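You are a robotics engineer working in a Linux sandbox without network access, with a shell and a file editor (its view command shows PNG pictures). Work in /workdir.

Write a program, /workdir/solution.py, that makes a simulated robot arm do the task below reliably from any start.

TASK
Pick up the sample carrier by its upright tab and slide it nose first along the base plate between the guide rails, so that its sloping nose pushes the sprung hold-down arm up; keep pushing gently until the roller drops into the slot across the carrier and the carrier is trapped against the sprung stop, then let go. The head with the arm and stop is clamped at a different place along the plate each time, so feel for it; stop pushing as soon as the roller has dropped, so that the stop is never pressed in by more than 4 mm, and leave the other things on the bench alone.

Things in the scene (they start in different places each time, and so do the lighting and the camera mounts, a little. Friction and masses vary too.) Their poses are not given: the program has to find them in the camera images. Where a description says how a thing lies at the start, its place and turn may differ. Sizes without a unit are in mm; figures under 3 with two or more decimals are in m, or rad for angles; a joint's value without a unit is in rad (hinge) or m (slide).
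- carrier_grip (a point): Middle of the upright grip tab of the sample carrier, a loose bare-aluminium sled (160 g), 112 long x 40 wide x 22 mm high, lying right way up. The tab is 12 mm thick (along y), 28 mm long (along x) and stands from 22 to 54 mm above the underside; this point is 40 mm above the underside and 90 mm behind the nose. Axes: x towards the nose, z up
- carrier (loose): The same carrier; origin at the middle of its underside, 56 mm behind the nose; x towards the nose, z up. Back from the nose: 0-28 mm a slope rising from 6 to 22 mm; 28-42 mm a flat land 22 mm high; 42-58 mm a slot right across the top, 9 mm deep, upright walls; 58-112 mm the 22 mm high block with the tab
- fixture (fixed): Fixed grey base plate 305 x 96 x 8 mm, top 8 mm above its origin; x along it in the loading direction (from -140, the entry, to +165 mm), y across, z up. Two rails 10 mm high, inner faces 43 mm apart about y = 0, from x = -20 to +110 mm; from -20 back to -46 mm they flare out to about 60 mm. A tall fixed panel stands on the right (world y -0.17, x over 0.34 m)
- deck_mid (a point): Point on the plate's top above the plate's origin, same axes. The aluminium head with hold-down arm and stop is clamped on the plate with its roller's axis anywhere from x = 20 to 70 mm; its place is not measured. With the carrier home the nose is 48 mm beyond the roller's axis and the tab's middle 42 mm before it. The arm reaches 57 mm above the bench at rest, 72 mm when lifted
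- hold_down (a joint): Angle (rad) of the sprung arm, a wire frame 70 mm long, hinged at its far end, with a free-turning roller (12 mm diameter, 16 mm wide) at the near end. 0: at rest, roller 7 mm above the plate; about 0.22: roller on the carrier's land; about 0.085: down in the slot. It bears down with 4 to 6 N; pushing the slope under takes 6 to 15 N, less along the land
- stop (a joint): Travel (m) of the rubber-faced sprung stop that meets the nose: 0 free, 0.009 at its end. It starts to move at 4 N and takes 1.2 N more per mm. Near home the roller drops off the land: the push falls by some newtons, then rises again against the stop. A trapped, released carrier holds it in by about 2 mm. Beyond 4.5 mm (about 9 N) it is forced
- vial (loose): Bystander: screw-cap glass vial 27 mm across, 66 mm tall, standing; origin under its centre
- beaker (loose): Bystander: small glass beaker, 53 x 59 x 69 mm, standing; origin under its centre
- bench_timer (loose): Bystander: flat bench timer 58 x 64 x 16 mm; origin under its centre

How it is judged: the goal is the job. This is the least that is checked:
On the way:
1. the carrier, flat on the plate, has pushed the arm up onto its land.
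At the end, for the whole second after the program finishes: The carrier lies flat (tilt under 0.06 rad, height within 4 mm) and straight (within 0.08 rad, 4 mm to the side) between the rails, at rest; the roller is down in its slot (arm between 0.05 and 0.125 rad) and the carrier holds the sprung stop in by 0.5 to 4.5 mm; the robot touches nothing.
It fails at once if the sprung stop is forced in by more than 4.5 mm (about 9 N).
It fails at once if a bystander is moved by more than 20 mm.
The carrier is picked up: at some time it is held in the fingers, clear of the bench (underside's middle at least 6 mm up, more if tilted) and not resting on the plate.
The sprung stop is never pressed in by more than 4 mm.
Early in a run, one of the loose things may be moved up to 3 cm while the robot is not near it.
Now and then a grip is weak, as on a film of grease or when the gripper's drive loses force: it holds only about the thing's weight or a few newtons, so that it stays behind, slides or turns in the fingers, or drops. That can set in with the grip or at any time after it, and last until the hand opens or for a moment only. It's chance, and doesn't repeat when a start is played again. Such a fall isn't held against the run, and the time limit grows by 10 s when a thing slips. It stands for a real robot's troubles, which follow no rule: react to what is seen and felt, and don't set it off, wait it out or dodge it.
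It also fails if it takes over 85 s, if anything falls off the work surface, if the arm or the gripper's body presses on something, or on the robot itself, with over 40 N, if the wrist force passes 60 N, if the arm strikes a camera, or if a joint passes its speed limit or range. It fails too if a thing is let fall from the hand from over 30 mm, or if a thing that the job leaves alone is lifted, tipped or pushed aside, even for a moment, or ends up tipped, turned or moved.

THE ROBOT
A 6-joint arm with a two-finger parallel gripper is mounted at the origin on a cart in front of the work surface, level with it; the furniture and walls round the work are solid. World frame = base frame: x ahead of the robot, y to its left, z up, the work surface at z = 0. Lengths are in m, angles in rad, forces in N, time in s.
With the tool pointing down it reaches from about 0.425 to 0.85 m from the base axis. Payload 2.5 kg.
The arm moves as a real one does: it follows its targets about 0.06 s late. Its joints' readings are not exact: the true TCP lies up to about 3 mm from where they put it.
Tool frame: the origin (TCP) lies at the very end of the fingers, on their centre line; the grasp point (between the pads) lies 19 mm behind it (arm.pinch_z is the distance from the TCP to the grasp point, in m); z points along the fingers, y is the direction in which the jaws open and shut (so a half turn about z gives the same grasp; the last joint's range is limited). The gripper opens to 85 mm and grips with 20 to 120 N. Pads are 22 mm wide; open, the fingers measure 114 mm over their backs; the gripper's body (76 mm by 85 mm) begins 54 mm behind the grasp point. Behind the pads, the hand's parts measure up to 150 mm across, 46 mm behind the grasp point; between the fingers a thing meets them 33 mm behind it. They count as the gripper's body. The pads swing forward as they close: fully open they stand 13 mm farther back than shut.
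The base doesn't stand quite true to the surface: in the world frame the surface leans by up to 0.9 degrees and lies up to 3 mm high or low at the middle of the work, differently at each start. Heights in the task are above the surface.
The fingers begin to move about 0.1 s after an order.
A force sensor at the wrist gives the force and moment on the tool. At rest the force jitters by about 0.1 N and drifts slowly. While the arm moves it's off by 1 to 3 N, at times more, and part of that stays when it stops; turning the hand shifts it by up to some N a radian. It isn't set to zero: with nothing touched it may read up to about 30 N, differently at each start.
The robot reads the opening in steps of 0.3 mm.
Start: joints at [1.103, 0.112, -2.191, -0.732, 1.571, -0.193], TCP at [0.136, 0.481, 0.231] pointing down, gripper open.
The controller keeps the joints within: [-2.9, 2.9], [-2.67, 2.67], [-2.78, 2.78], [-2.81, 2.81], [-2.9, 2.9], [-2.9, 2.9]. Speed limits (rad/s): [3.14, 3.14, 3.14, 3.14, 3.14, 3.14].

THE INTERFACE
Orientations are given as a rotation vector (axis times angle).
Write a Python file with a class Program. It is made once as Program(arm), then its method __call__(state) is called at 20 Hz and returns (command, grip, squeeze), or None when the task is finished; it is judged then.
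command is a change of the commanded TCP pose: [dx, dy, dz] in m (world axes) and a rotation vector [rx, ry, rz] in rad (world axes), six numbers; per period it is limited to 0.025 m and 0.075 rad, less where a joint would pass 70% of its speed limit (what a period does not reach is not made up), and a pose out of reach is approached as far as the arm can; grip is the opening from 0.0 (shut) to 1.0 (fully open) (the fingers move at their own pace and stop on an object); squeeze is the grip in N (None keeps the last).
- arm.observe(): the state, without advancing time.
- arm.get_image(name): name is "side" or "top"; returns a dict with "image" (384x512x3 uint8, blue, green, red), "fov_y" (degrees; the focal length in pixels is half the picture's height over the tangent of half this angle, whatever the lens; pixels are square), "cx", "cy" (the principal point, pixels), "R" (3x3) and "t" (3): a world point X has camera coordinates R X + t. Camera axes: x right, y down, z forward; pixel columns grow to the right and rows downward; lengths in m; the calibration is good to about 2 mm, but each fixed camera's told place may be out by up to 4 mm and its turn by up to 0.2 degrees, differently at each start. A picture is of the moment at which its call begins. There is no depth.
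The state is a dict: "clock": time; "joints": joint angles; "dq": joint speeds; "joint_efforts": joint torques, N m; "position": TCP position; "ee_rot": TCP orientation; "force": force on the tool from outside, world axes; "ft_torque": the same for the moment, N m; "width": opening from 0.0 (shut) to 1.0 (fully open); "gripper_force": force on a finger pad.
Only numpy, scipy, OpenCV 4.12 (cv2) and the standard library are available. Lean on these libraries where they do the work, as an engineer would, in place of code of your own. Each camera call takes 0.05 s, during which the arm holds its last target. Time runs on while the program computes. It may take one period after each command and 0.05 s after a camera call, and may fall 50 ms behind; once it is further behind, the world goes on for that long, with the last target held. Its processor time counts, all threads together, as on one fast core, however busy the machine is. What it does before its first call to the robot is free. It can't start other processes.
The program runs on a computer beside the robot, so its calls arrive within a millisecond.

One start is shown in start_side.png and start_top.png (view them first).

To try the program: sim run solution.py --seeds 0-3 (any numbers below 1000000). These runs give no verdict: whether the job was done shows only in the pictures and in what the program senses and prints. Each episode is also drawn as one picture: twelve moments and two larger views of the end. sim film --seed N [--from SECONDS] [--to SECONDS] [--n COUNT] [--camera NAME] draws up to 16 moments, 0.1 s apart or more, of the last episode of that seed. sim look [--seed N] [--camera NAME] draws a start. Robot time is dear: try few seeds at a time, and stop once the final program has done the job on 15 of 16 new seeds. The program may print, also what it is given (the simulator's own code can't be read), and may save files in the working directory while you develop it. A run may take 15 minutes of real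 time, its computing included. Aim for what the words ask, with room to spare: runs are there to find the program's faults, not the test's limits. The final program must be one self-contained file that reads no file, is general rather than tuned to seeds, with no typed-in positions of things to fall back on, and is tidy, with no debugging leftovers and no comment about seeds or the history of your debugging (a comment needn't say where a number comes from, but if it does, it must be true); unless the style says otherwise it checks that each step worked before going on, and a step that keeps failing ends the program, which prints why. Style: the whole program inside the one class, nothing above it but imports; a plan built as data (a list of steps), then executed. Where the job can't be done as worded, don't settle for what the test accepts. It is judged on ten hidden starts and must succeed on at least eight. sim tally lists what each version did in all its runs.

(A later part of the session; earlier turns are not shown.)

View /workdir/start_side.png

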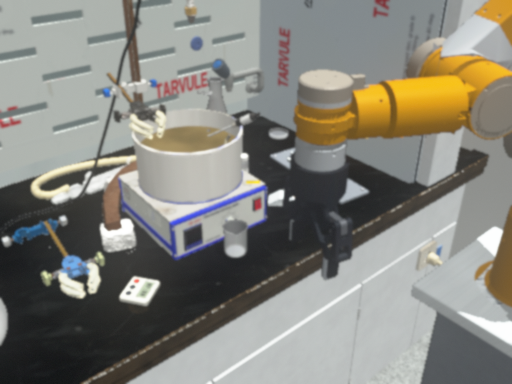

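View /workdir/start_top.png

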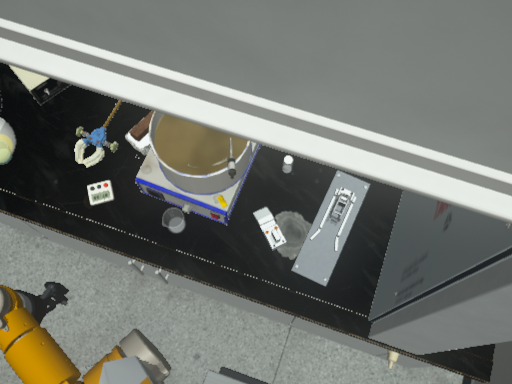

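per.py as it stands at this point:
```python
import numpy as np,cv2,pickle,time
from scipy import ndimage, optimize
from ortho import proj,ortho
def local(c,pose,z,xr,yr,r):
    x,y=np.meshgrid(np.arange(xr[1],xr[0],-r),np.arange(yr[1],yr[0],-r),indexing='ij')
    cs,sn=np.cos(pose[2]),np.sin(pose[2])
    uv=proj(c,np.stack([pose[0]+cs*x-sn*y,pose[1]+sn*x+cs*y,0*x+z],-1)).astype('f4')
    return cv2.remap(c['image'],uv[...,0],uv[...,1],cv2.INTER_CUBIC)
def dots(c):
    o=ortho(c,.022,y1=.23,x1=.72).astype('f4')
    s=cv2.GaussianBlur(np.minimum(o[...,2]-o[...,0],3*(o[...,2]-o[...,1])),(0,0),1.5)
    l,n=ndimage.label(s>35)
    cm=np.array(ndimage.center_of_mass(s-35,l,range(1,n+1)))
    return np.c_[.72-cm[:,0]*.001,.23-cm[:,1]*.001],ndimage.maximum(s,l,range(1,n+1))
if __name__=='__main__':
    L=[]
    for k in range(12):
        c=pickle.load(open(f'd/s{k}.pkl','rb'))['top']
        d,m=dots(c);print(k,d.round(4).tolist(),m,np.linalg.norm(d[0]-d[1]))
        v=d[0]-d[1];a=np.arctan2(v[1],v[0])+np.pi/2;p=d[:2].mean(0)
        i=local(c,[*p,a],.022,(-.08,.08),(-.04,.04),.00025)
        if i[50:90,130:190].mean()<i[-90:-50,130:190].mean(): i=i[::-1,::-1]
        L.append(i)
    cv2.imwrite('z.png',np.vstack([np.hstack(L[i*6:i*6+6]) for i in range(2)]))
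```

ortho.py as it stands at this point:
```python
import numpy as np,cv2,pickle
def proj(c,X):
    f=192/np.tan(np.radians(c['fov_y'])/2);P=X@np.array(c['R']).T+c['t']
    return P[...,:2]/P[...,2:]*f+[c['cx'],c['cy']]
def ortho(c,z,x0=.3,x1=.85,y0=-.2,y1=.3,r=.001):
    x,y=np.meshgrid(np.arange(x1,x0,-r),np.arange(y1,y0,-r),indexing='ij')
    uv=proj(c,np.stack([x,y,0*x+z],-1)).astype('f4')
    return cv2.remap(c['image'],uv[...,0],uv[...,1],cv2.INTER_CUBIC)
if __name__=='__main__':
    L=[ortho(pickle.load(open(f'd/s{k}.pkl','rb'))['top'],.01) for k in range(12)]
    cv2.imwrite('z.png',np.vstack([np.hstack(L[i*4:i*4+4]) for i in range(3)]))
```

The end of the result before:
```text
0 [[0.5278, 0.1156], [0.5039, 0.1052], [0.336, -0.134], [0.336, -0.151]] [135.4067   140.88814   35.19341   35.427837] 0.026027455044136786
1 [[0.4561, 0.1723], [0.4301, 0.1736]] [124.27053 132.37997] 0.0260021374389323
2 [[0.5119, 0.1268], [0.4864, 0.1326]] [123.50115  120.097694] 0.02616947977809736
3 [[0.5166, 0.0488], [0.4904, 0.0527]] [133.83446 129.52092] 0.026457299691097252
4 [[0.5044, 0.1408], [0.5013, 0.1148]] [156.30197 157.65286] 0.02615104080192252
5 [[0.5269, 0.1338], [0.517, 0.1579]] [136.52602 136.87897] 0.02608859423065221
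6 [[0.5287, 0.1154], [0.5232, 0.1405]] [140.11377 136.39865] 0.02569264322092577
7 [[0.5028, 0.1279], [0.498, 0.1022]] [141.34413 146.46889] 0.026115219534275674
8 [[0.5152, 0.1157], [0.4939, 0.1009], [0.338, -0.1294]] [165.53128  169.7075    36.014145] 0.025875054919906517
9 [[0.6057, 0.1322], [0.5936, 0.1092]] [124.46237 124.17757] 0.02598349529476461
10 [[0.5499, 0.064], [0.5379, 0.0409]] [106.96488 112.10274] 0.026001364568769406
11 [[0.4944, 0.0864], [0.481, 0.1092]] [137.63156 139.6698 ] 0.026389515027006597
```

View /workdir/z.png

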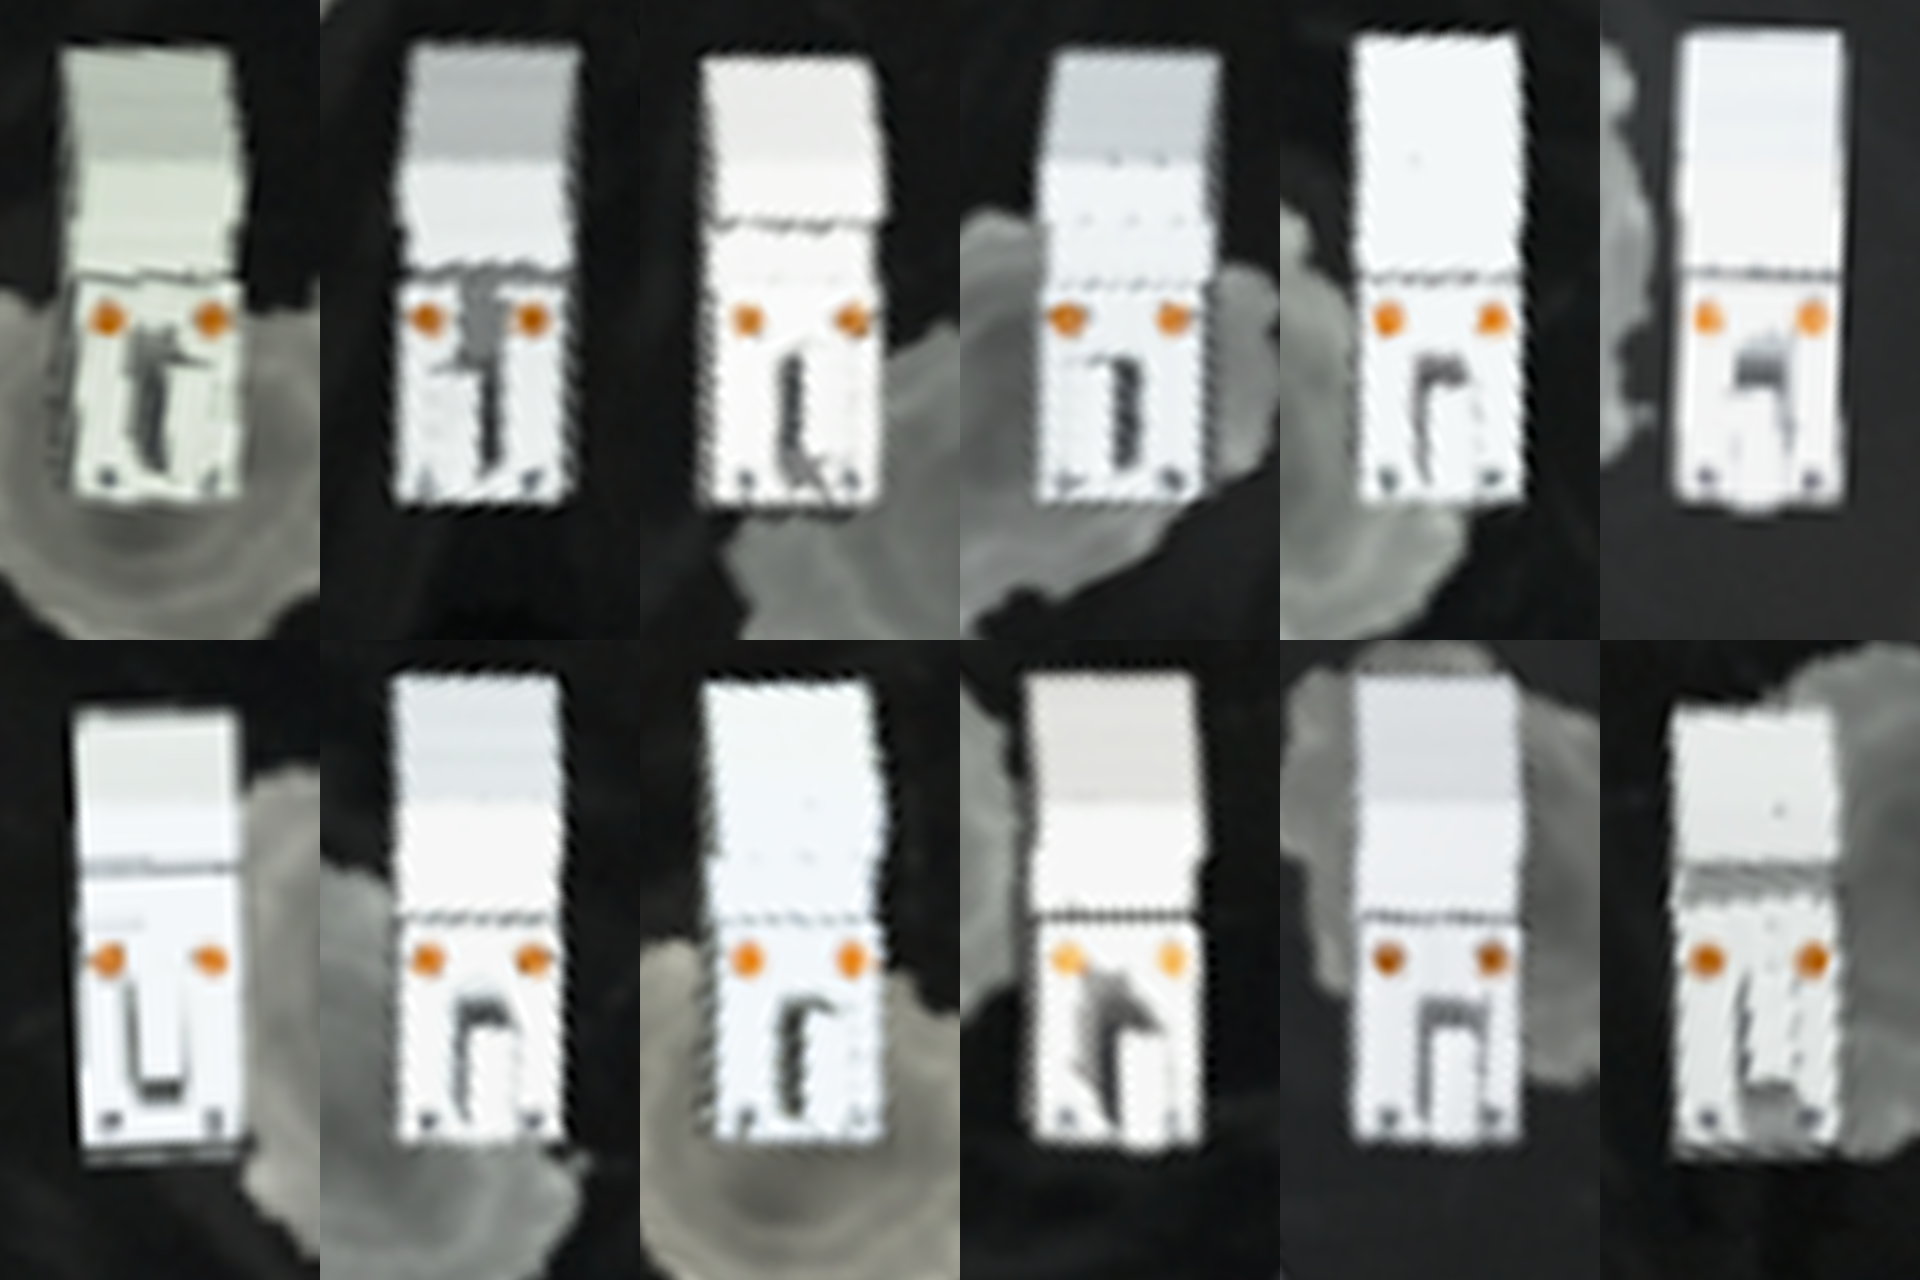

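```bash
cd /workdir; cat > exp1.py <<'E'
import numpy as np, pickle
from scipy.spatial.transform import Rotation as Rot
class Program:
    def __init__(s, arm): s.arm=arm; s.g=s.run(); s.log=[]; s.im=[]; s.grip=1.0
    def __call__(s, st):
        s.st=st
        c=next(s.g,None)
        if c is None:
            pickle.dump((s.log,s.im),open('/workdir/d/exp1.pkl','wb'));return None
        s.log.append((dict(st),c)); return c,s.grip,60
    def move(s,p,yaw,T):
        R=Rot.from_euler('z',yaw)*Rot.from_euler('x',np.pi)
        d=np.r_[np.array(p)-s.st['position'],(R*Rot.from_rotvec(s.st['ee_rot']).inv()).as_rotvec()]
        u=np.linspace(0,1,int(T*20)+1)
        for w in np.diff(u**3*(10-15*u+6*u*u)): yield d*w
        for i in range(8): yield np.zeros(6)
        print(p,(s.st['position']-p).round(4),s.st['joints'].round(3),s.st['force'].round(1))
    def snap(s): s.im.append({n:s.arm.get_image(n) for n in('top','side')})
    def run(s):
        yield from s.move([.38,.29,.23],.6,1.6); s.snap()
        yield from s.move([.44,.2,.2],0,1); s.snap()
        yield from s.move([.47,.1,.13],0,1); s.snap()
        yield from s.move([.46,-.04,.13],0,1); s.snap()
        for v,n in((.02,40),(.004,60),(0,10),(-.004,30),(0,10),(.03,30),(0,10)):
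            for i in range(n): yield np.array([v/20,0,0,0,0,0])
        s.snap()
        for v,n in((.005,20),(-.005,40),(.005,20),(0,10)):
            for i in range(n): yield np.array([0,v/20,0,0,0,0])
        for v,n in((-.01,20),(.01,20),(0,10)):
            for i in range(n): yield np.array([0,0,v/20,0,0,0])
E
sim run exp1.py --seeds 0
cat > pl1.py <<'E'
import pickle,numpy as np,cv2
L,I=pickle.load(open('d/exp1.pkl','rb'))
cv2.imwrite('z.png',np.vstack([np.hstack([i[n]['image'] for i in I[:4]]) for n in('top','side')]))
import matplotlib; matplotlib.use('Agg'); import matplotlib.pyplot as P
t=np.array([s['clock'] for s,c in L]);p=np.array([s['position'] for s,c in L]);f=np.array([s['force'] for s,c in L]);c=np.cumsum([c for s,c in L],0)
fig,a=P.subplots(4,figsize=(16,12),sharex=True)
a[0].plot(t,p);a[1].plot(t[1:],1e3*(p[1:]-p[0]-c[:-1,:3]));a[1].set_ylim(-8,10);a[2].plot(t,f-f[0]);a[3].plot(t,[s['ft_torque'] for s,c in L])
for x in a:x.grid()
P.savefig('z2.png')
E
python3 pl1.py
```

```text
seed 0: ran (24.5 s)
  peaks (forces smoothed over 0.04 s; joint_speed as a share of its limit): {'wrist_N': 1.12, 'joint_speed': 0.25}
  printed:
    [0.38, 0.29, 0.23] [0.002  0.0041 0.0067] [ 0.457  0.05  -2.254 -0.749  1.57  -0.143] [  8.4   3.5 -10.2]
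    [0.44, 0.2, 0.2] [ 0.0002 -0.     -0.0001] [ 0.227  0.151 -2.293 -0.873  1.571  0.228] [ 10.1  -1.  -10.1]
    [0.47, 0.1, 0.13] [-0.0001  0.0002  0.0001] [ 0.009  0.38  -2.379 -1.188  1.571  0.009] [  9.8  -1.1 -10.3]
    [0.46, -0.04, 0.13] [-0.0001 -0.0002  0.0003] [-0.296  0.35  -2.443 -1.222  1.57  -0.296] [ 10.2  -0.8 -10.3]
seed 0 drawn, picture: /workdir/pics/film_13_0.png
1 run
Traceback (most recent call last):
  File "/workdir/pl1.py", line 4, in <module>
    import matplotlib; matplotlib.use('Agg'); import matplotlib.pyplot as P
    ^^^^^^^^^^^^^^^^^
ModuleNotFoundError: No module named 'matplotlib'
```

```bash
cd /workdir; cat > plot.py <<'E'
import numpy as np,cv2
COL=[(0,0,220),(0,150,0),(220,0,0),(0,140,220),(150,0,150),(0,0,0)]
def panel(x,ys,title='',yl=None,W=1600,H=260):
    im=np.full((H,W,3),255,'u1');x=np.asarray(x);ys=np.asarray(ys,float).reshape(len(x),-1)
    lo,hi=yl or (ys.min(),ys.max()+1e-9)
    X=lambda v:50+(v-x.min())/(np.ptp(x)+1e-9)*(W-60);Y=lambda v:H-20-(v-lo)/(hi-lo)*(H-30)
    def ticks(a,b,n):
        s=10**np.floor(np.log10((b-a)/n));s*=min(k for k in(1,2,5,10) if s*k>=(b-a)/n);return np.arange(np.ceil(a/s)*s,b,s)
    for v in ticks(lo,hi,10): cv2.line(im,(50,int(Y(v))),(W,int(Y(v))),(220,)*3);cv2.putText(im,'%.3g'%round(v,6),(0,int(Y(v))+4),0,.4,0)
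    for v in ticks(x.min(),x.max(),W/50): cv2.line(im,(int(X(v)),0),(int(X(v)),H-20),(220,)*3);cv2.putText(im,'%.4g'%v,(int(X(v))-8,H-5),0,.4,0)
    for k in range(ys.shape[1]): cv2.polylines(im,[np.c_[X(x),Y(ys[:,k])].clip(-1e4,1e4).astype('i4')],False,COL[k],1,cv2.LINE_AA)
    cv2.putText(im,title,(60,15),0,.5,0);return im
E
sed -i '/matplotlib/d;/^fig/d;/^a\[0/d;/^for x/d;/^P\./d' pl1.py; cat >> pl1.py <<'E'
from plot import panel
cv2.imwrite('z2.png',np.vstack([panel(t,p),panel(t[1:],1e3*(p[1:]-p[0]-c[:-1,:3]),'err',(-3,9)),panel(t,f-f[120],'f',(-3,3)),panel(t,[s['ft_torque'] for s,c in L])]))
E
python3 pl1.py
```

View /workdir/z.png

View /workdir/z2.png

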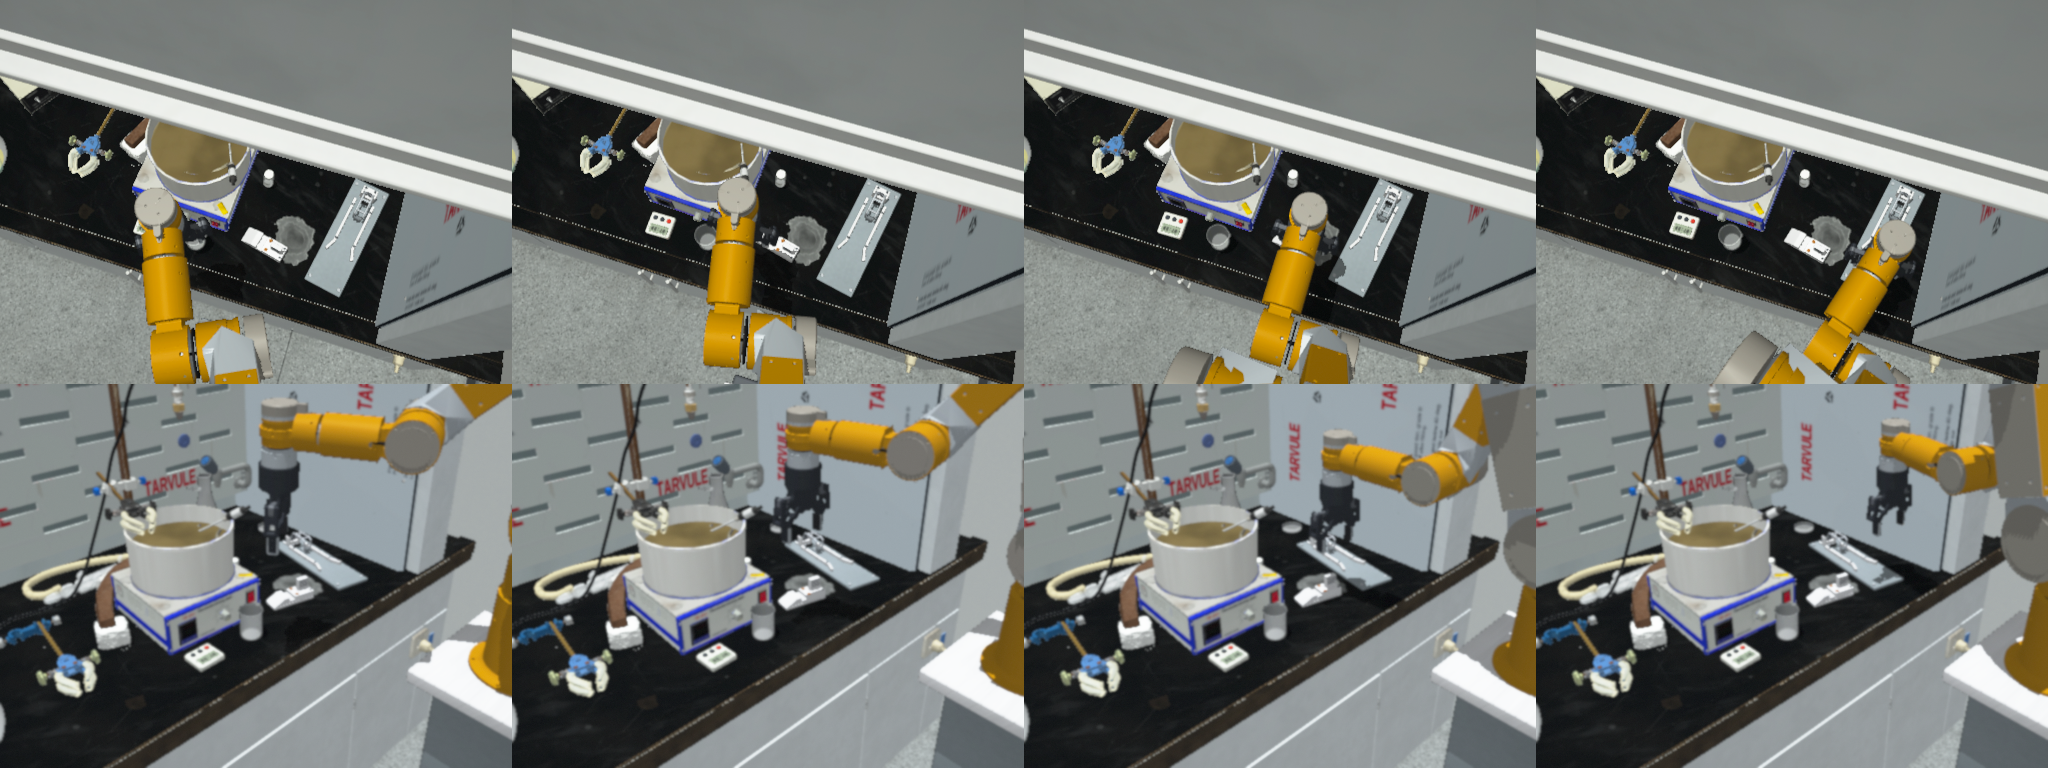

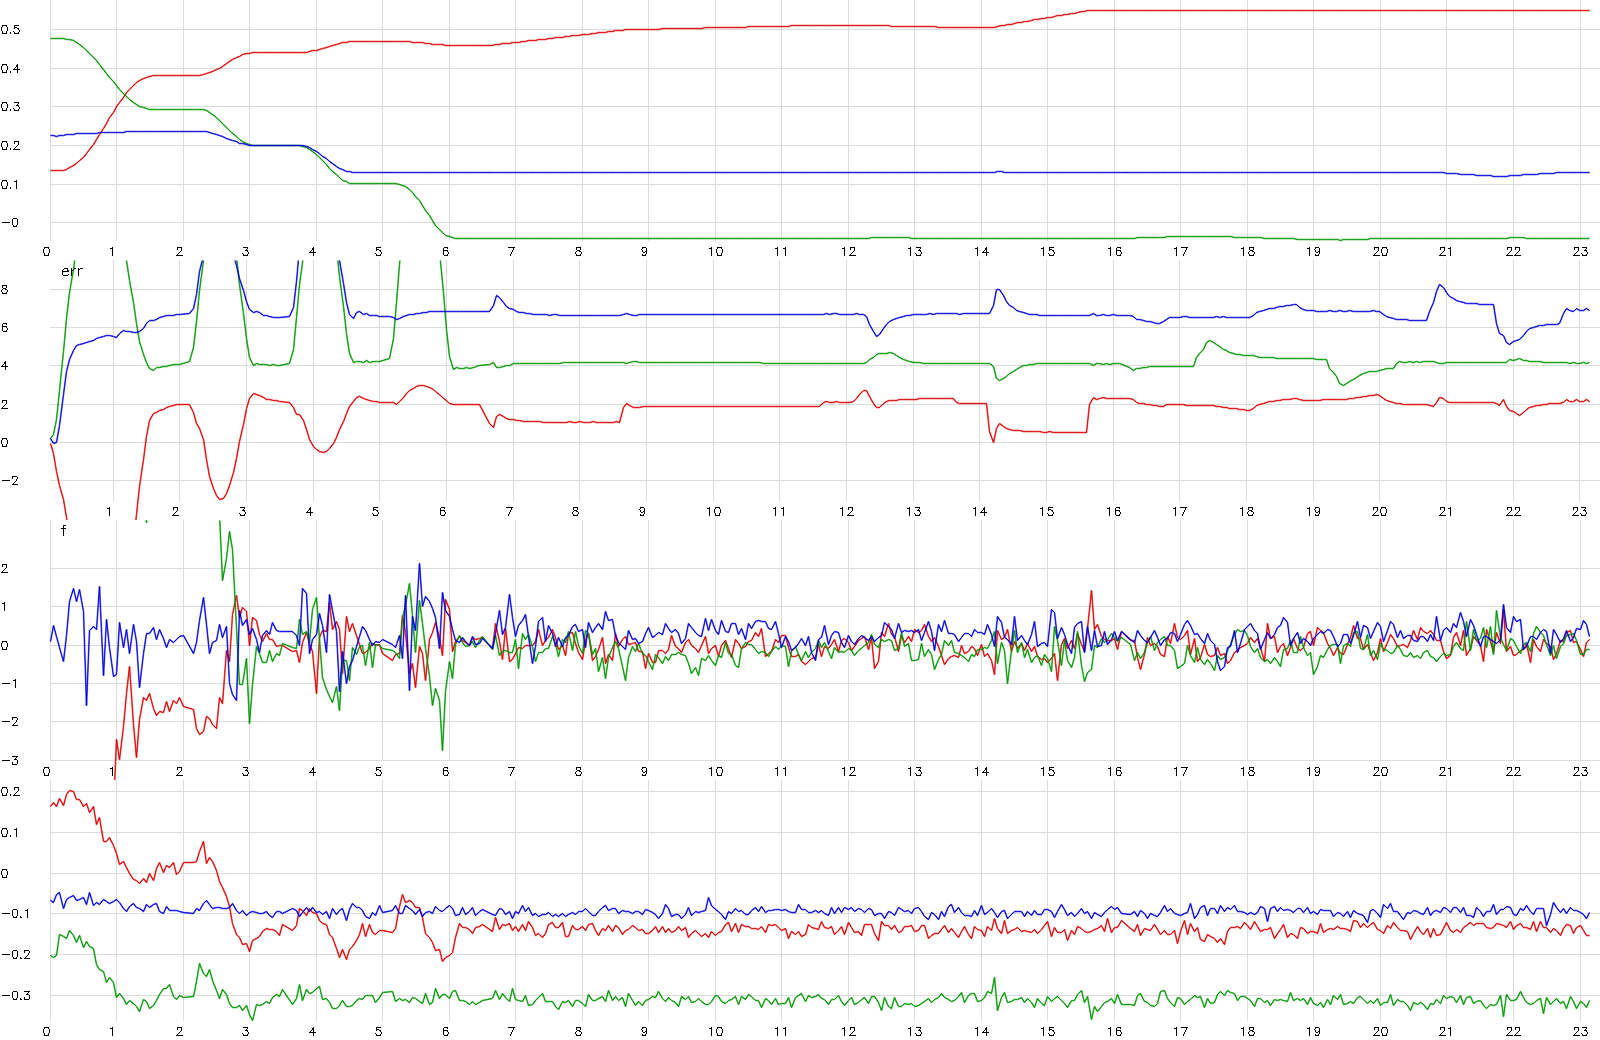

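```bash
cd /workdir; cat > solution.py <<'E'
import itertools

import cv2
import numpy as np
from scipy import ndimage, optimize
from scipy.spatial.transform import Rotation


class Program:
    """Load the sample carrier under the sprung hold-down arm.

    Flat poses are (x, y, heading); hand poses are (x, y, z, heading), tool pointing down.
    Every step is a generator that yields one command per period and raises Failed if its check fails.
    """

    class Failed(Exception):
        """A step did not have the effect it should have."""

    DT = 0.05
    TRIES = 4

    # Carrier, in its own frame (m).
    NOSE, TAB, DOTS, DOT_GAP = 0.056, -0.034, -0.012, 0.026
    TOP, TAB_WIDTH = 0.022, 0.012
    PROFILE = (((-0.053, 0.022), (-0.005, 0.022)), ((0.016, 0.022), (0.027, 0.022)),
               ((0.029, 0.0214), (0.053, 0.0077)))
    # Plate, in its own frame (m).
    DECK, ENTRY, HALF_WIDTH = 0.008, -0.140, 0.048
    STAGE, RAILS, ROLLER_MIN, ROLLER_MAX = -0.048, -0.020, 0.020, 0.070
    TURN_SPOT = (-0.075, 0.105)

    # Robot.
    STROKE, OPEN, SQUEEZE = 0.085, 0.5, 80.0
    ARM_OFFSET, WRIST_RANGE = 0.096, 2.83
    GRIP_HEIGHT, HOVER, LIFT = 0.031, 0.105, 0.025
    # Places from which the hand leaves the top camera's view of the work free.
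    SURVEY, VIEW_LEFT, VIEW_RIGHT = (0.39, 0.29, 0.23), (0.45, 0.20, 0.17), (0.47, -0.03, 0.14)
    WORK_X, WORK_Y = (0.36, 0.76), (-0.17, 0.27)

    def __init__(self, arm):
        self.arm = arm
        self.state = self.hand = self.tilt = None
        self.grip = 1.0
        self.zero = np.zeros(3)
        self.plate = self.carrier = self.deck_grip = None
        # (name, action, step to go back to if it fails)
        self.plan = [
            ("survey", self.survey, "survey"),
            ("find carrier", self.find_on_bench, "find carrier"),
            ("pick up", self.pick_up, "find carrier"),
            ("carry", self.carry, "find carrier"),
            ("set down", self.set_down, "find carrier"),
            ("check lane", self.check_lane, "find carrier"),
            ("take again", self.take_again, "check lane"),
            ("push home", self.push_home, "check lane"),
            ("let go", self.let_go, "let go"),
            ("check home", self.check_home, "check lane"),
        ]
        self.commands = self.execute()

    def __call__(self, state):
        self.state = state
        command = next(self.commands, None)
        return None if command is None else (command, self.grip, self.SQUEEZE)

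    def execute(self):
        names = [name for name, _, _ in self.plan]
        failures = dict.fromkeys(names, 0)
        self.sync()
        index = 0
        while index < len(self.plan):
            name, action, fallback = self.plan[index]
            try:
                yield from action()
                index += 1
            except self.Failed as reason:
                failures[name] += 1
                print(f"{self.state['clock']:.1f} s: '{name}' failed: {reason}")
                yield from self.let_go()
                if failures[name] >= self.TRIES:
                    print(f"Giving up: '{name}' failed {self.TRIES} times.")
                    return
                index = names.index(fallback)
        print(f"{self.state['clock']:.1f} s: carrier loaded.")

    # ------------------------------------------------------------------ steps

    def survey(self):
        yield from self.move([*self.SURVEY, 0.6], speed=0.3)
        self.plate = self.see_plate((yield from self.look()))

    def find_on_bench(self):
        """Find the carrier, then look again from close by, in case it has been moved."""
        if self.hand[1] < self.SURVEY[1] - 0.01:
            yield from self.move([*self.SURVEY, self.hand[3]], speed=0.3)
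        self.carrier = self.see_carrier((yield from self.look()))
        view = self.VIEW_RIGHT if self.carrier[1] > 0.075 else self.VIEW_LEFT
        yield from self.move([*view, np.clip(self.grasp_heading(), -1.6, 1.6)], speed=0.3)
        self.carrier = self.see_carrier((yield from self.look()))

    def pick_up(self):
        floor = self.floor_under(self.carrier[:2])
        yield from self.grasp(self.grasp_heading(), self.GRIP_HEIGHT + floor)
        self.pick_height = self.hand[2] - floor
        yield from self.move(self.hand + [0, 0, self.LIFT - floor, 0], speed=0.05)
        weight = self.zero[2] - (yield from self.mean_force())[2]
        self.check_grip()
        if weight < 0.8:
            yield from self.lower(self.pick_height + floor)
            raise self.Failed(f"the hand bears only {weight:.1f} N")

    def carry(self):
        """Turn the carrier over free bench and bring its nose in front of the rails."""
        held = self.relative(self.carrier, self.hand[[0, 1, 3]])
        flip = np.pi * np.round(held[2] / np.pi)
        tab = self.absolute(self.plate, [self.STAGE - self.NOSE + self.TAB, 0, 0])
        heading = self.reachable(tab, self.plate[2] + np.copysign(flip, -1.0))
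        turn = heading - self.hand[3]
        nose = self.absolute(self.plate, [self.STAGE, 0, 0])
        goal = self.absolute([*nose[:2], self.carrier[2] + turn], [-self.NOSE, 0, 0])
        spot = self.absolute(self.plate, [*self.TURN_SPOT, 0])[:2]
        route = [[*spot, self.carrier[2]], [*spot, goal[2]], goal] if abs(turn) > 0.5 else [goal]
        try:
            for pose in route:
                yield from self.move_carrier(pose)
        except self.Failed:
            yield from self.lower(self.pick_height)
            raise

    def set_down(self):
        touched = yield from self.lower(self.pick_height + self.DECK - 0.007)
        self.check_grip()
        if not touched:
            raise self.Failed("the carrier did not meet the plate")
        yield from self.let_go()

    def check_lane(self):
        """See where the carrier lies relative to the rails; camera errors cancel in this."""
        yield from self.move([*self.VIEW_LEFT, np.clip(self.hand[3], -1.6, 1.6)], speed=0.3)
        self.carrier = self.see_carrier((yield from self.look()))
        x, y, heading = self.relative(self.plate, self.carrier)
        print("lane", x, y, heading)
        if x < self.ENTRY + 0.02 or abs(y) > 0.025 or abs(self.wrap(heading)) > 0.45:
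            raise self.Failed("the carrier does not lie in front of the rails")

    def take_again(self):
        """Grip the carrier as it lies flat on the plate, and line it up with the rails."""
        yield from self.grasp(self.wrap(self.carrier[2]), self.GRIP_HEIGHT + self.DECK)

    def push_home(self):
        x, y, heading = self.relative(self.plate, self.carrier)
        nose = x + self.NOSE
        yield from self.slide_to(self.absolute(self.plate, [x, 0, 0]))
        start = self.hand.copy()
        contact = None
        dip = False
        while True:
            travel = self.relative(self.plate, self.state["position"])[0] - self.relative(self.plate, start)[0]
            push = -self.lane_force()[0]
            if contact is None and push > 3 and nose + travel > 0.008:
                contact = travel
                print("contact", nose + travel)
            if contact is not None and travel - contact > 0.038:
                dip = dip or push < 1
                if push > 7.5:
                    print("home", travel - contact, dip)
                    break
            if push > 22 or nose + travel > 0.13:
                raise self.Failed("blocked")
            speed = 0.025 if nose + travel < 0.008 else 0.010 if contact is None or travel - contact < 0.036 else 0.003
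            yield self.slide(speed)
        for _ in range(15):
            yield self.slide(0)
        for _ in range(60):
            if self.lane_force()[0] > 6:
                break
            yield self.slide(-0.002)
        for _ in range(10):
            yield self.slide(0)
        while self.lane_force()[0] > 0:
            yield self.slide(0.002)

    def let_go(self):
        self.grip = self.OPEN
        yield from self.wait(0.6)
        if self.hand[2] < self.HOVER:
            yield from self.move([*self.hand[:2], self.HOVER, self.hand[3]], speed=0.15)

    def check_home(self):
        yield from self.move([*self.VIEW_LEFT, self.hand[3]], speed=0.3)
        self.carrier = self.see_carrier((yield from self.look()))
        print("end", self.relative(self.plate, self.carrier) + [self.NOSE, 0, 0])

    # --------------------------------------------------------------- handling

    def grasp(self, heading, height):
        self.grip = self.OPEN
        x, y, _ = self.absolute(self.carrier, [self.TAB, 0, 0])
        yield from self.move([x, y, self.HOVER, heading], speed=0.3)
        yield from self.move([x, y, height + 0.035, heading], speed=0.15)
        self.zero = yield from self.mean_force()
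        yield from self.move([x, y, height, heading], speed=0.04, guard=self.check_free)
        self.zero = yield from self.mean_force()
        self.grip = 0.0
        for _ in range(20):
            force = self.force() - self.zero
            yield self.go(self.hand + [0, 0, self.give(force[2] - 1.0), 0])
        self.check_grip()

    def grasp_heading(self):
        """Hand heading along the nose, or against it where the wrist can't turn that far."""
        heading = self.wrap(self.carrier[2])
        tab = self.absolute(self.carrier, [self.TAB, 0, 0])
        if self.reachable(tab, heading) == heading:
            return heading
        return self.wrap(heading + np.pi)

    def reachable(self, place, heading):
        """The nearest hand heading that the last joint allows at this place."""
        base = np.arctan2(place[1], place[0]) - np.arcsin(self.ARM_OFFSET / np.hypot(*place[:2]))
        return np.clip(heading, base - self.WRIST_RANGE, base + self.WRIST_RANGE)

    def floor_under(self, place):
        x, y, _ = self.relative(self.plate, [*place, 0])
        return self.DECK if x > self.ENTRY and abs(y) < self.HALF_WIDTH else 0.0

    def move_carrier(self, goal):
        """Move the held carrier to a flat pose, turning it about its own middle."""
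        start, held = self.carrier, self.relative(self.carrier, self.hand[[0, 1, 3]])
        change = np.subtract(goal, start)
        for share in self.profile(np.hypot(*change[:2]) / 0.12, change[2]):
            self.check_grip()
            self.check_free()
            self.carrier = start + share * change
            x, y, heading = self.absolute(self.carrier, held)
            yield self.go([x, y, self.hand[2], heading])

    def slide_to(self, goal):
        start, held = self.carrier, self.relative(self.carrier, self.hand[[0, 1, 3]])
        change = np.subtract(goal, start)
        change[2] = self.wrap(change[2])
        for share in self.profile(np.hypot(*change[:2]) / 0.02, 4 * change[2]):
            self.carrier = start + share * change
            x, y, heading = self.absolute(self.carrier, held)
            yield self.go([x, y, self.hand[2] + self.give(self.lane_force()[2] - 1.0), heading])

    def lower(self, floor):
        """Go down until the load is taken; tell whether that happened above the given height."""
        self.zero = yield from self.mean_force()
        while self.hand[2] > floor:
            if (self.force() - self.zero)[2] > 3.5:
                return True
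            yield self.go(self.hand - [0, 0, 0.012 * self.DT, 0])
        return False

    def slide(self, speed):
        """One period along the lane, giving way to the rails and resting lightly on the plate."""
        force = self.lane_force()
        side = force[1] - np.clip(force[1], -0.7, 0.7)
        x, y, _ = self.absolute([*self.hand[:2], self.plate[2]], [speed * self.DT, self.give(side), 0])
        return self.go([x, y, self.hand[2] + self.give(force[2] - 1.0), self.hand[3]])

    def give(self, force):
        return np.clip(0.0004 * force, -0.005, 0.005) * self.DT

    def check_grip(self):
        width = self.state["width"] * self.STROKE
        if abs(width - self.TAB_WIDTH) > 0.004:
            raise self.Failed(f"the fingers are {width * 1000:.0f} mm apart, not on the tab")

    def check_free(self):
        if np.linalg.norm(self.force() - self.zero) > 10:
            raise self.Failed("unexpected contact")

    # ------------------------------------------------------- motion and force

    def sync(self):
        """Take the measured pose as the commanded one; only valid when free and at rest."""
        rotation = Rotation.from_rotvec(self.state["ee_rot"])
        axis = rotation.apply([1, 0, 0])
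        heading = np.arctan2(axis[1], axis[0])
        if self.hand is not None:
            heading = self.hand[3] + self.wrap(heading - self.hand[3])
        self.hand, self.rotation = np.array([*self.state["position"], heading]), rotation

    def go(self, pose):
        """The command that takes the commanded hand pose to the given one."""
        pose = np.array(pose, float)
        rotation = Rotation.from_euler("xz", [np.pi, pose[3]])
        command = np.r_[pose[:3] - self.hand[:3], (rotation * self.rotation.inv()).as_rotvec()]
        self.hand, self.rotation = pose, rotation
        return command

    def profile(self, seconds, turn):
        """Shares of the way, one per period: a steady run with gentle start and stop."""
        seconds = max(seconds, abs(turn) / 1.25, self.DT)
        speed = np.convolve(np.ones(int(np.ceil(seconds / self.DT))), np.hanning(10)[1:-1])
        return np.cumsum(speed) / speed.sum()

    def move(self, goal, speed, guard=None):
        start = self.hand
        change = np.subtract(goal, start)
        for share in self.profile(np.linalg.norm(change[:3]) / speed, change[3]):
            if guard:
                guard()
            yield self.go(start + share * change)

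    def wait(self, seconds):
        for _ in range(round(seconds / self.DT)):
            yield np.zeros(6)

    def force(self):
        """Wrist force in the hand's level frame (x along its heading, z up), where its bias is steady."""
        return Rotation.from_rotvec(self.state["ee_rot"]).inv().apply(self.state["force"]) * [1, -1, -1]

    def lane_force(self):
        return self.force() - self.zero

    def mean_force(self):
        yield from self.wait(0.1)
        samples = []
        for _ in range(5):
            yield np.zeros(6)
            samples.append(self.force())
        return np.mean(samples, axis=0)

    # --------------------------------------------------------------- geometry

    @staticmethod
    def wrap(angle):
        return (angle + np.pi) % (2 * np.pi) - np.pi

    @staticmethod
    def absolute(frame, pose):
        """A flat pose given in a frame, expressed in the world."""
        c, s = np.cos(frame[2]), np.sin(frame[2])
        return np.array([frame[0] + c * pose[0] - s * pose[1], frame[1] + s * pose[0] + c * pose[1],
                         frame[2] + pose[2]])

    @staticmethod
    def relative(frame, pose):
        """A flat pose given in the world, expressed in a frame."""
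        c, s = np.cos(frame[2]), np.sin(frame[2])
        x, y = pose[0] - frame[0], pose[1] - frame[1]
        return np.array([c * x + s * y, c * y - s * x, pose[2] - frame[2]])

    # ----------------------------------------------------------------- vision

    def look(self):
        yield from self.wait(0.25)
        self.sync()
        return self.arm.get_image("top")

    @staticmethod
    def sample(shot, x, y, z):
        """The picture's colours at a grid of world points."""
        points = np.stack(np.broadcast_arrays(x, y, z), axis=-1) @ np.transpose(shot["R"]) + shot["t"]
        focal = shot["image"].shape[0] / 2 / np.tan(np.radians(shot["fov_y"]) / 2)
        pixels = points[..., :2] / points[..., 2:] * focal + [shot["cx"], shot["cy"]]
        return cv2.remap(shot["image"].astype(np.float32), pixels.astype(np.float32), None, cv2.INTER_CUBIC)

    def plan_view(self, shot, z, cell):
        """The work area seen square from above at height z, with each cell's x and y."""
        x, y = np.meshgrid(np.arange(*self.WORK_X, cell), np.arange(*self.WORK_Y, cell), indexing="ij")
        return self.sample(shot, x, y, z), x, y

    def fit_outline(self, shot, pose, edges):
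        """Refine a pose so that the edges (start, end, outward normal) lie on bright-to-dark steps.

        Returns the pose and the share of the outline that was found.
        """
        runs = [np.linspace(a, b, 2 + int(np.linalg.norm(np.subtract(a, b)) / 0.003)) for a, b, _ in edges]
        x, y, z = np.vstack(runs).T
        nx, ny = np.vstack([np.tile(edge[2], (len(run), 1)) for run, edge in zip(runs, edges)]).T
        design = np.c_[nx, ny, x * ny - y * nx, np.ones_like(x)]
        for reach in (0.007, 0.004, 0.004):
            offsets = np.arange(-reach, reach + 1e-6, 0.00025)
            wx, wy, _ = self.absolute(pose, [x[:, None] + nx[:, None] * offsets,
                                             y[:, None] + ny[:, None] * offsets, 0 * x[:, None] * offsets])
            red = self.sample(shot, wx, wy, z[:, None])[..., 2]
            fall = -ndimage.gaussian_filter1d(red, 3, axis=1, order=1, mode="nearest")
            found, clear = offsets[fall.argmax(axis=1)], fall.max(axis=1) > 1.0
            if clear.sum() < 10:
                return pose, 0.0
            fit = optimize.least_squares(lambda v: design[clear] @ v - 1000 * found[clear], np.zeros(4),
                                         jac=lambda v: design[clear], loss="cauchy", f_scale=0.6, x_scale="jac")
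            pose = self.absolute(pose, fit.x[:3] / 1000)
        return pose, np.sum(np.abs(fit.fun) < 1.3) / len(x)

    def see_plate(self, shot):
        """Match the plate's entry half against the dark bench, then fit its outline."""
        cell, half = 0.003, 56
        view, x, y = self.plan_view(shot, self.DECK, cell)
        light = np.minimum(view.mean(axis=2), 130)
        grid = np.mgrid[-half:half + 1, -half:half + 1] * cell
        best = []
        for heading in np.arange(-0.6, 0.61, 0.03):
            u, v, _ = self.relative([0, 0, heading], [*grid, 0 * grid[0]])
            outside = np.where(u < 0.06, np.maximum(self.ENTRY - u, np.abs(v) - self.HALF_WIDTH), np.inf)
            rim, margin = (outside > -0.012) & (outside < 0), (outside > 0) & (outside < 0.012)
            score = cv2.filter2D(light, -1, (rim / rim.sum() - margin / margin.sum()).astype(np.float32))
            peak = score.argmax()
            best.append((score.flat[peak], x.flat[peak], y.flat[peak], heading))
        w, z = self.HALF_WIDTH, self.DECK
        edges = [((self.ENTRY + 0.004, s * w, z), (0.10, s * w, z), (0, s)) for s in (1, -1)]
        edges.append(((self.ENTRY, 0.004 - w, z), (self.ENTRY, w - 0.004, z), (-1, 0)))
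        pose, found = self.fit_outline(shot, np.array(max(best)[1:]), edges)
        self.found = found
        if found < 0.6:
            raise self.Failed("the plate is not to be seen")
        return pose

    def see_carrier(self, shot):
        """Find the carrier's two orange dots, then fit the outline of its top."""
        view, x, y = self.plan_view(shot, self.TOP, 0.001)
        blue, green, red = cv2.split(cv2.GaussianBlur(view, (0, 0), 1.5))
        orange = np.maximum(np.minimum(red - blue, 3 * (red - green)) - 40, 0)
        labels, count = ndimage.label(orange)
        blobs = ndimage.center_of_mass(orange, labels, range(1, count + 1))
        dots = [np.array([x[0, 0], y[0, 0]]) + 0.001 * np.array(blob) for blob in blobs]
        edges = [((a[0], s * 0.02, a[1]), (b[0], s * 0.02, b[1]), (0, s)) for a, b in self.PROFILE for s in (1, -1)]
        edges += [((s * self.NOSE, -0.017, z), (s * self.NOSE, 0.017, z), (s, 0))
                  for s, z in ((1, 0.006), (-1, self.TOP))]
        best, most = None, 0.55
        for left, right in itertools.permutations(dots, 2):
            across, middle = left - right, (left + right) / 2
            if abs(np.hypot(*across) - self.DOT_GAP) > 0.004:
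                continue
            floor = self.floor_under(middle)
            raised = dict(shot, t=shot["t"] + np.array(shot["R"])[:, 2] * floor)
            eye = -np.transpose(shot["R"]) @ shot["t"]
            middle = middle + (eye[:2] - middle) * floor / (eye[2] - self.TOP)
            pose = self.absolute([*middle, np.arctan2(-across[0], across[1])], [-self.DOTS, 0, 0])
            along, aside, heading = self.relative(self.plate, pose)
            if along + self.NOSE > self.RAILS and abs(aside) < 0.005 and abs(self.wrap(heading)) < 0.15:
                # The rails hide the outline, but they also set the heading.
                return self.absolute([*middle, self.plate[2]], [-self.DOTS, 0, 0])
            pose, found = self.fit_outline(raised, pose, edges)
            self.dbg.append(found)
            if found > most:
                best, most = pose, found
        if best is None:
            raise self.Failed("the carrier is not to be seen")
        return best
E
sed -i 's/        self.grip = 1.0/        self.grip = 1.0; self.dbg=[]/' solution.py
cat > tv.py <<'E'
import pickle,numpy as np,cv2,time
from solution import Program
from per import local
L=[];M=[]
for k in range(12):
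    c=pickle.load(open(f'd/s{k}.pkl','rb'))['top'];p=Program(None)
    t=time.time();p.plate=p.see_plate(c);t1=time.time();q=p.see_carrier(c)
    print(k,p.plate.round(4),round(p.found,2),q.round(4),np.round(p.dbg,2),round(t1-t,3),round(time.time()-t1,3))
    i=local(c,p.plate,.018,(-.15,.15),(-.06,.06),.0004)
    for y in(-.0215,.0215): cv2.line(i,(int((.06-y)/.0004),100),(int((.06-y)/.0004),425),(0,0,255))
    L.append(i)
cv2.imwrite('z.png',np.vstack([np.hstack(L[i*6:i*6+6]) for i in range(2)]))
E
python3 tv.py
```

View /workdir/z.png

```text
0 [ 0.6068 -0.0392  0.1801] 1.0 [0.5109 0.1206 1.9754] [0.96 0.55] 0.089 0.035
1 [ 0.5971 -0.0012 -0.163 ] 1.0 [ 0.4421  0.1621 -1.6322] [0.55 1.  ] 0.08 0.028
2 [ 0.5745 -0.0531 -0.1959] 1.0 [0.5013 0.1406 1.3357] [0.99 0.48] 0.085 0.032
3 [ 0.6108 -0.0907  0.033 ] 1.0 [ 0.5014  0.04   -1.7226] [0.52 1.  ] 0.082 0.024
4 [ 0.5874 -0.0587 -0.1706] 1.0 [0.4914 0.1294 3.0253] [0.98 0.64] 0.079 0.024
5 [ 0.5887 -0.0304 -0.0474] 1.0 [ 0.5113  0.1415 -2.7592] [0.55 0.96] 0.079 0.031
6 [ 0.6112 -0.065  -0.0874] 1.0 [0.5366 0.1308 0.2315] [1.   0.53 0.18 0.13] 0.082 0.05
7 [ 0.5684 -0.0403 -0.1083] 1.0 [0.4892 0.1173 2.9569] [1.   0.63] 0.085 0.028
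8 [ 0.5833 -0.0459  0.1167] 1.0 [0.4977 0.1178 2.1733] [0.99 0.48] 0.083 0.026
9 [ 0.6087 -0.0152  0.1107] 0.97 [0.5895 0.1259 2.6509] [0.95 0.55] 0.08 0.027
10 [ 0.5976 -0.0692 -0.1421] 1.0 [0.5338 0.0575 2.6449] [1.   0.65] 0.079 0.031
11 [ 0.5942 -0.0586 -0.1893] 1.0 [0.4965 0.104  0.5316] [0.96 0.52] 0.08 0.028
```

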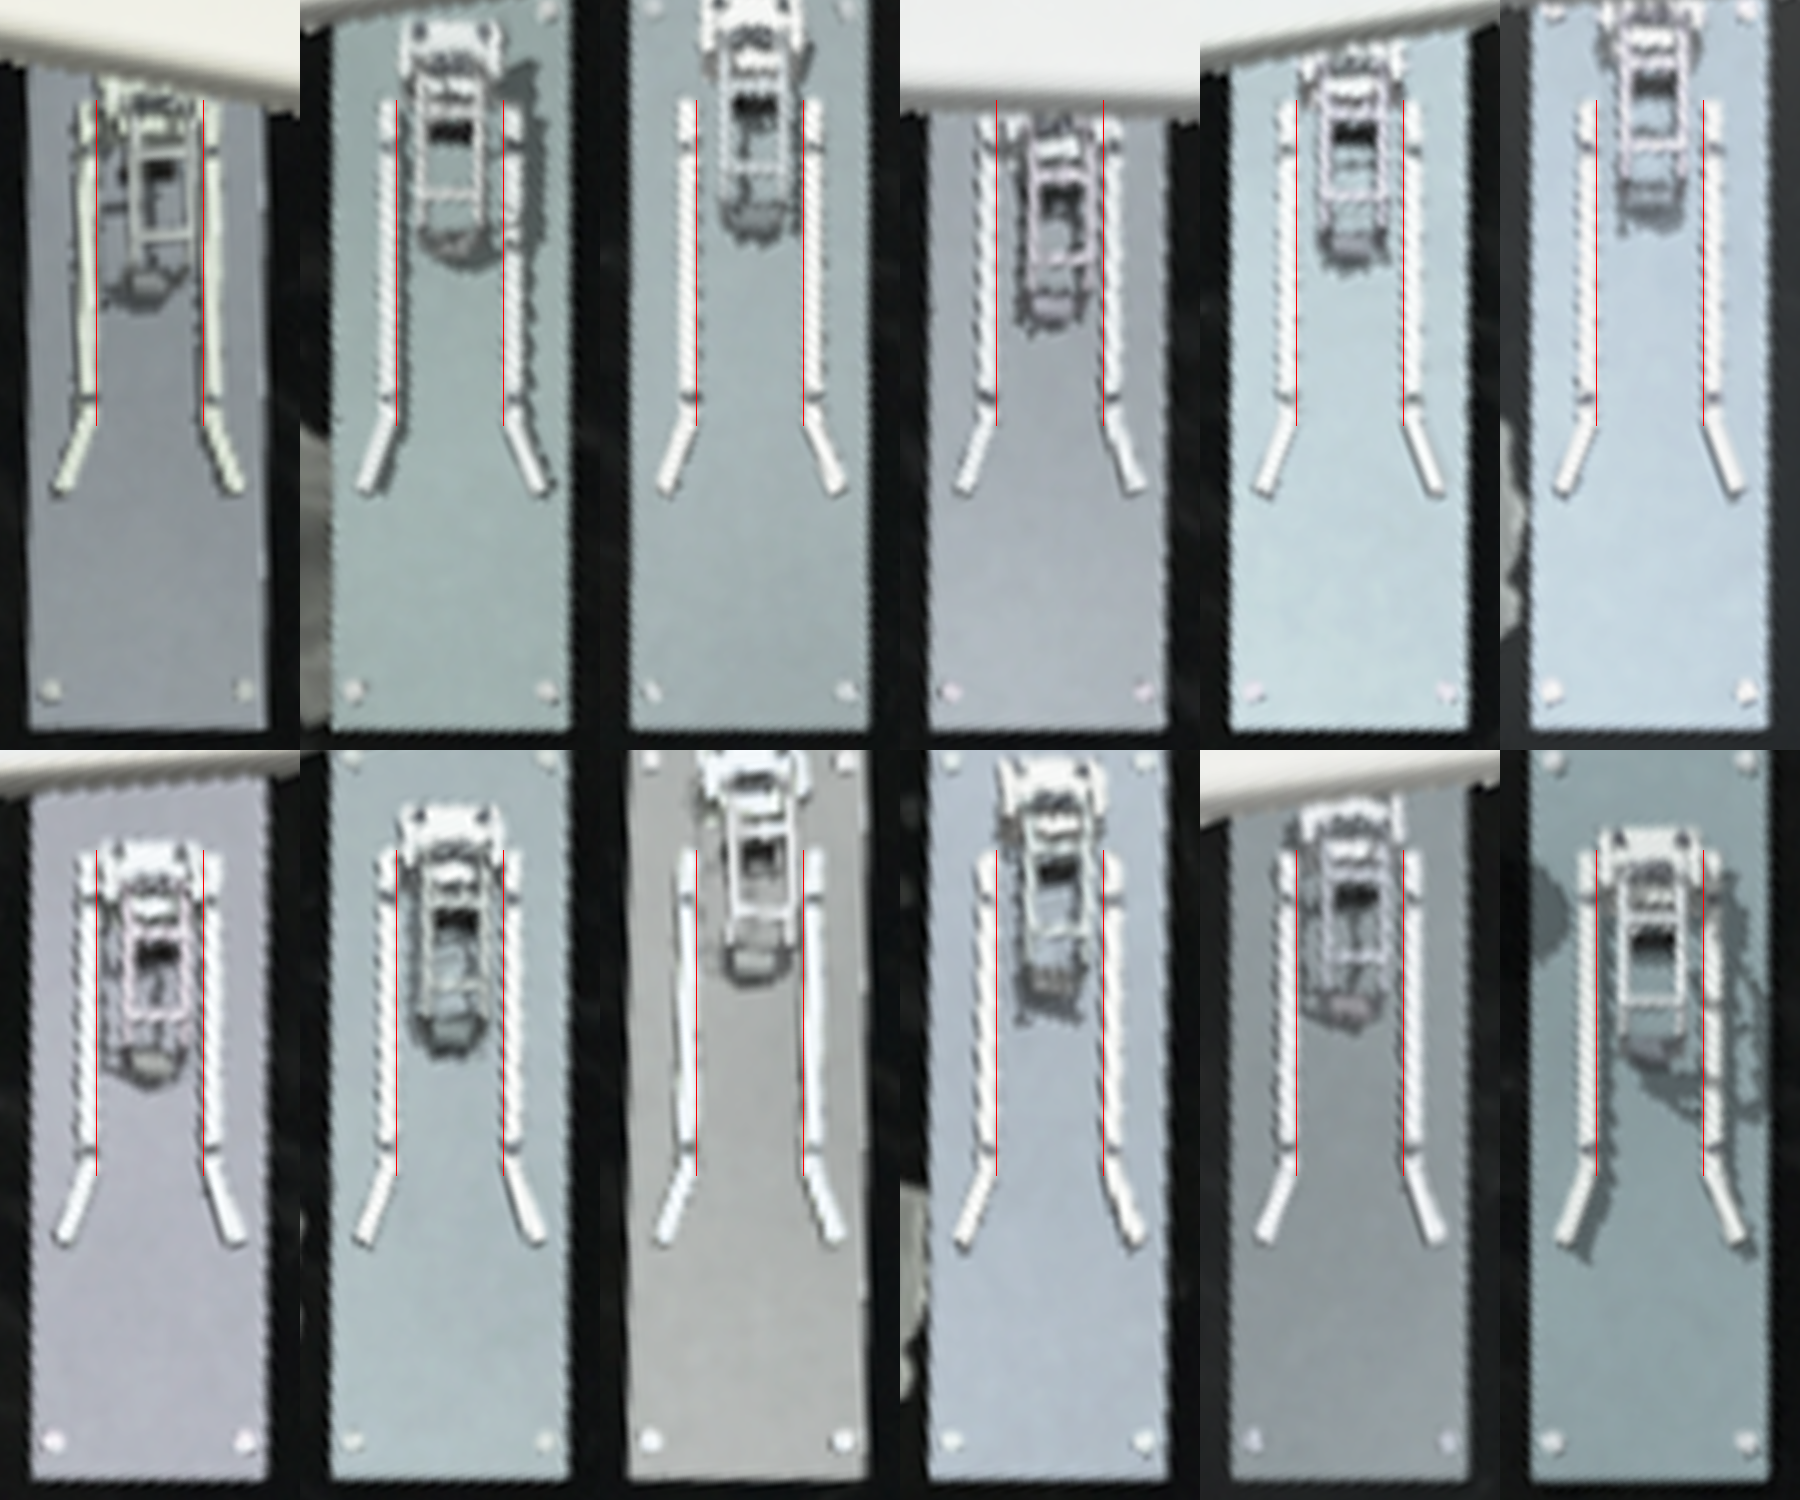

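```bash
cd /workdir; python3 - <<'E'
s=open('solution.py').read()
s=s.replace("""        yield from self.let_go()

    def check_lane""","""        self.released_at = self.state["position"]
        yield from self.let_go()

    def check_lane""")
s=s.replace("""        print("lane", x, y, heading)
""","""        if self.released_at is not None:
            tab = self.absolute(self.carrier, [self.TAB, 0, 0])
            error = self.relative(tab, [*self.released_at[:2], 0])
            self.released_at = None
            if abs(error[1]) < 0.012:
                self.correction = self.absolute([0, 0, tab[2]], [0, error[1], 0])[:2]
            print("lane", x, y, heading, error)
""")
s=s.replace("self.plate = self.carrier = self.deck_grip = None","self.plate = self.carrier = self.released_at = None\n        self.correction = np.zeros(2)")
s=s.replace("x, y, _ = self.absolute(self.carrier, [self.TAB, 0, 0])\n","x, y = self.absolute(self.carrier, [self.TAB, 0, 0])[:2] + self.correction\n")
open('solution.py','w').write(s)
E
cat > wrap.txt <<'E'

import pickle
_P=Program
class Program(_P):
    def __init__(s,arm):
        s._log=[];s._im=[];s._step=''
        super().__init__(arm)
        def tag(n,a):
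            def g():
                s._step=n;s._marks.append(f"{n}@{s.state['clock']:.1f}");return (yield from a())
            return g
        s._marks=[]
        s.plan=[(p[0],tag(p[0],p[1]),*p[2:]) for p in s.plan]
    def look(s):
        r=yield from super().look()
        s._im.append((s._step,r));return r
    def __call__(s,st):
        r=super().__call__(st)
        s._log.append(dict(st,step=s._step,hand=s.hand.copy(),f=s.force()-s.zero,grip=s.grip))
        if r is None or st['clock']>83 and not hasattr(s,'_sv'):
            s._sv=1
            n='%.4f'%s.plate[0] if s.plate is not None else 'none'
            pickle.dump((s._log,s._im,s.plate),open(f'/workdir/d/r{n}.pkl','wb'));print('log',n,' '.join(s._marks))
        return r
E
cat > go.sh <<'E'
cat solution.py wrap.txt $2 > dev.py; sim run dev.py --seeds $1
E
cat > pl.py <<'E'
import pickle,numpy as np,cv2,sys
from plot import panel
from solution import Program as P
L,I,pl=pickle.load(open(f'd/r{sys.argv[1]}.pkl','rb'))
a,b=(float(sys.argv[2]),float(sys.argv[3])) if len(sys.argv)>2 else (0,99)
L=[l for l in L if a<=l['clock']<=b]
g=lambda k:np.array([l[k] for l in L]);t=g('clock');p=g('position');h=g('hand')
r=P.relative(pl,[p[:,0],p[:,1],0*t])*1e3
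cv2.imwrite('z.png',np.vstack([panel(t,g('f'),'force xyz',(-20,15),H=400),panel(t,r[0],'x',H=200),panel(t,np.c_[r[1]-np.median(r[1]),(p[:,2]-np.median(p[:,2]))*1e3,(h[:,2]-np.median(p[:,2]))*1e3],'y z zc',(-6,6)),panel(t,g('ft_torque')-np.median(g('ft_torque'),0),'torque',H=200),panel(t,np.c_[g('width')*85,g('gripper_force')],'width, gf',H=200)]))
E
sh go.sh 0
```

```text
seed 0: ran (46.15 s, 0.05 s of it while the program computed)
  peaks (forces smoothed over 0.04 s; joint_speed as a share of its limit): {'wrist_N': 16.07, 'joint_speed': 0.42}
  printed:
    lane -0.11430304905854548 -0.0012028566903535057 -0.006772885206582091 [0.01024683 0.00116545 0.20267148]
    contact 0.06218528785459664
    home 0.047529424116930646 True
    end [ 0.11049794 -0.00044469  0.        ]
    44.8 s: carrier loaded.
    log 0.5745 survey@0.0 find carrier@1.7 pick up@3.9 carry@9.6 set down@13.6 check lane@16.9 take again@18.3 push home@23.1 let go@41.8 check home@43.2
seed 0 drawn, picture: /workdir/pics/film_14_0.png
1 run
```

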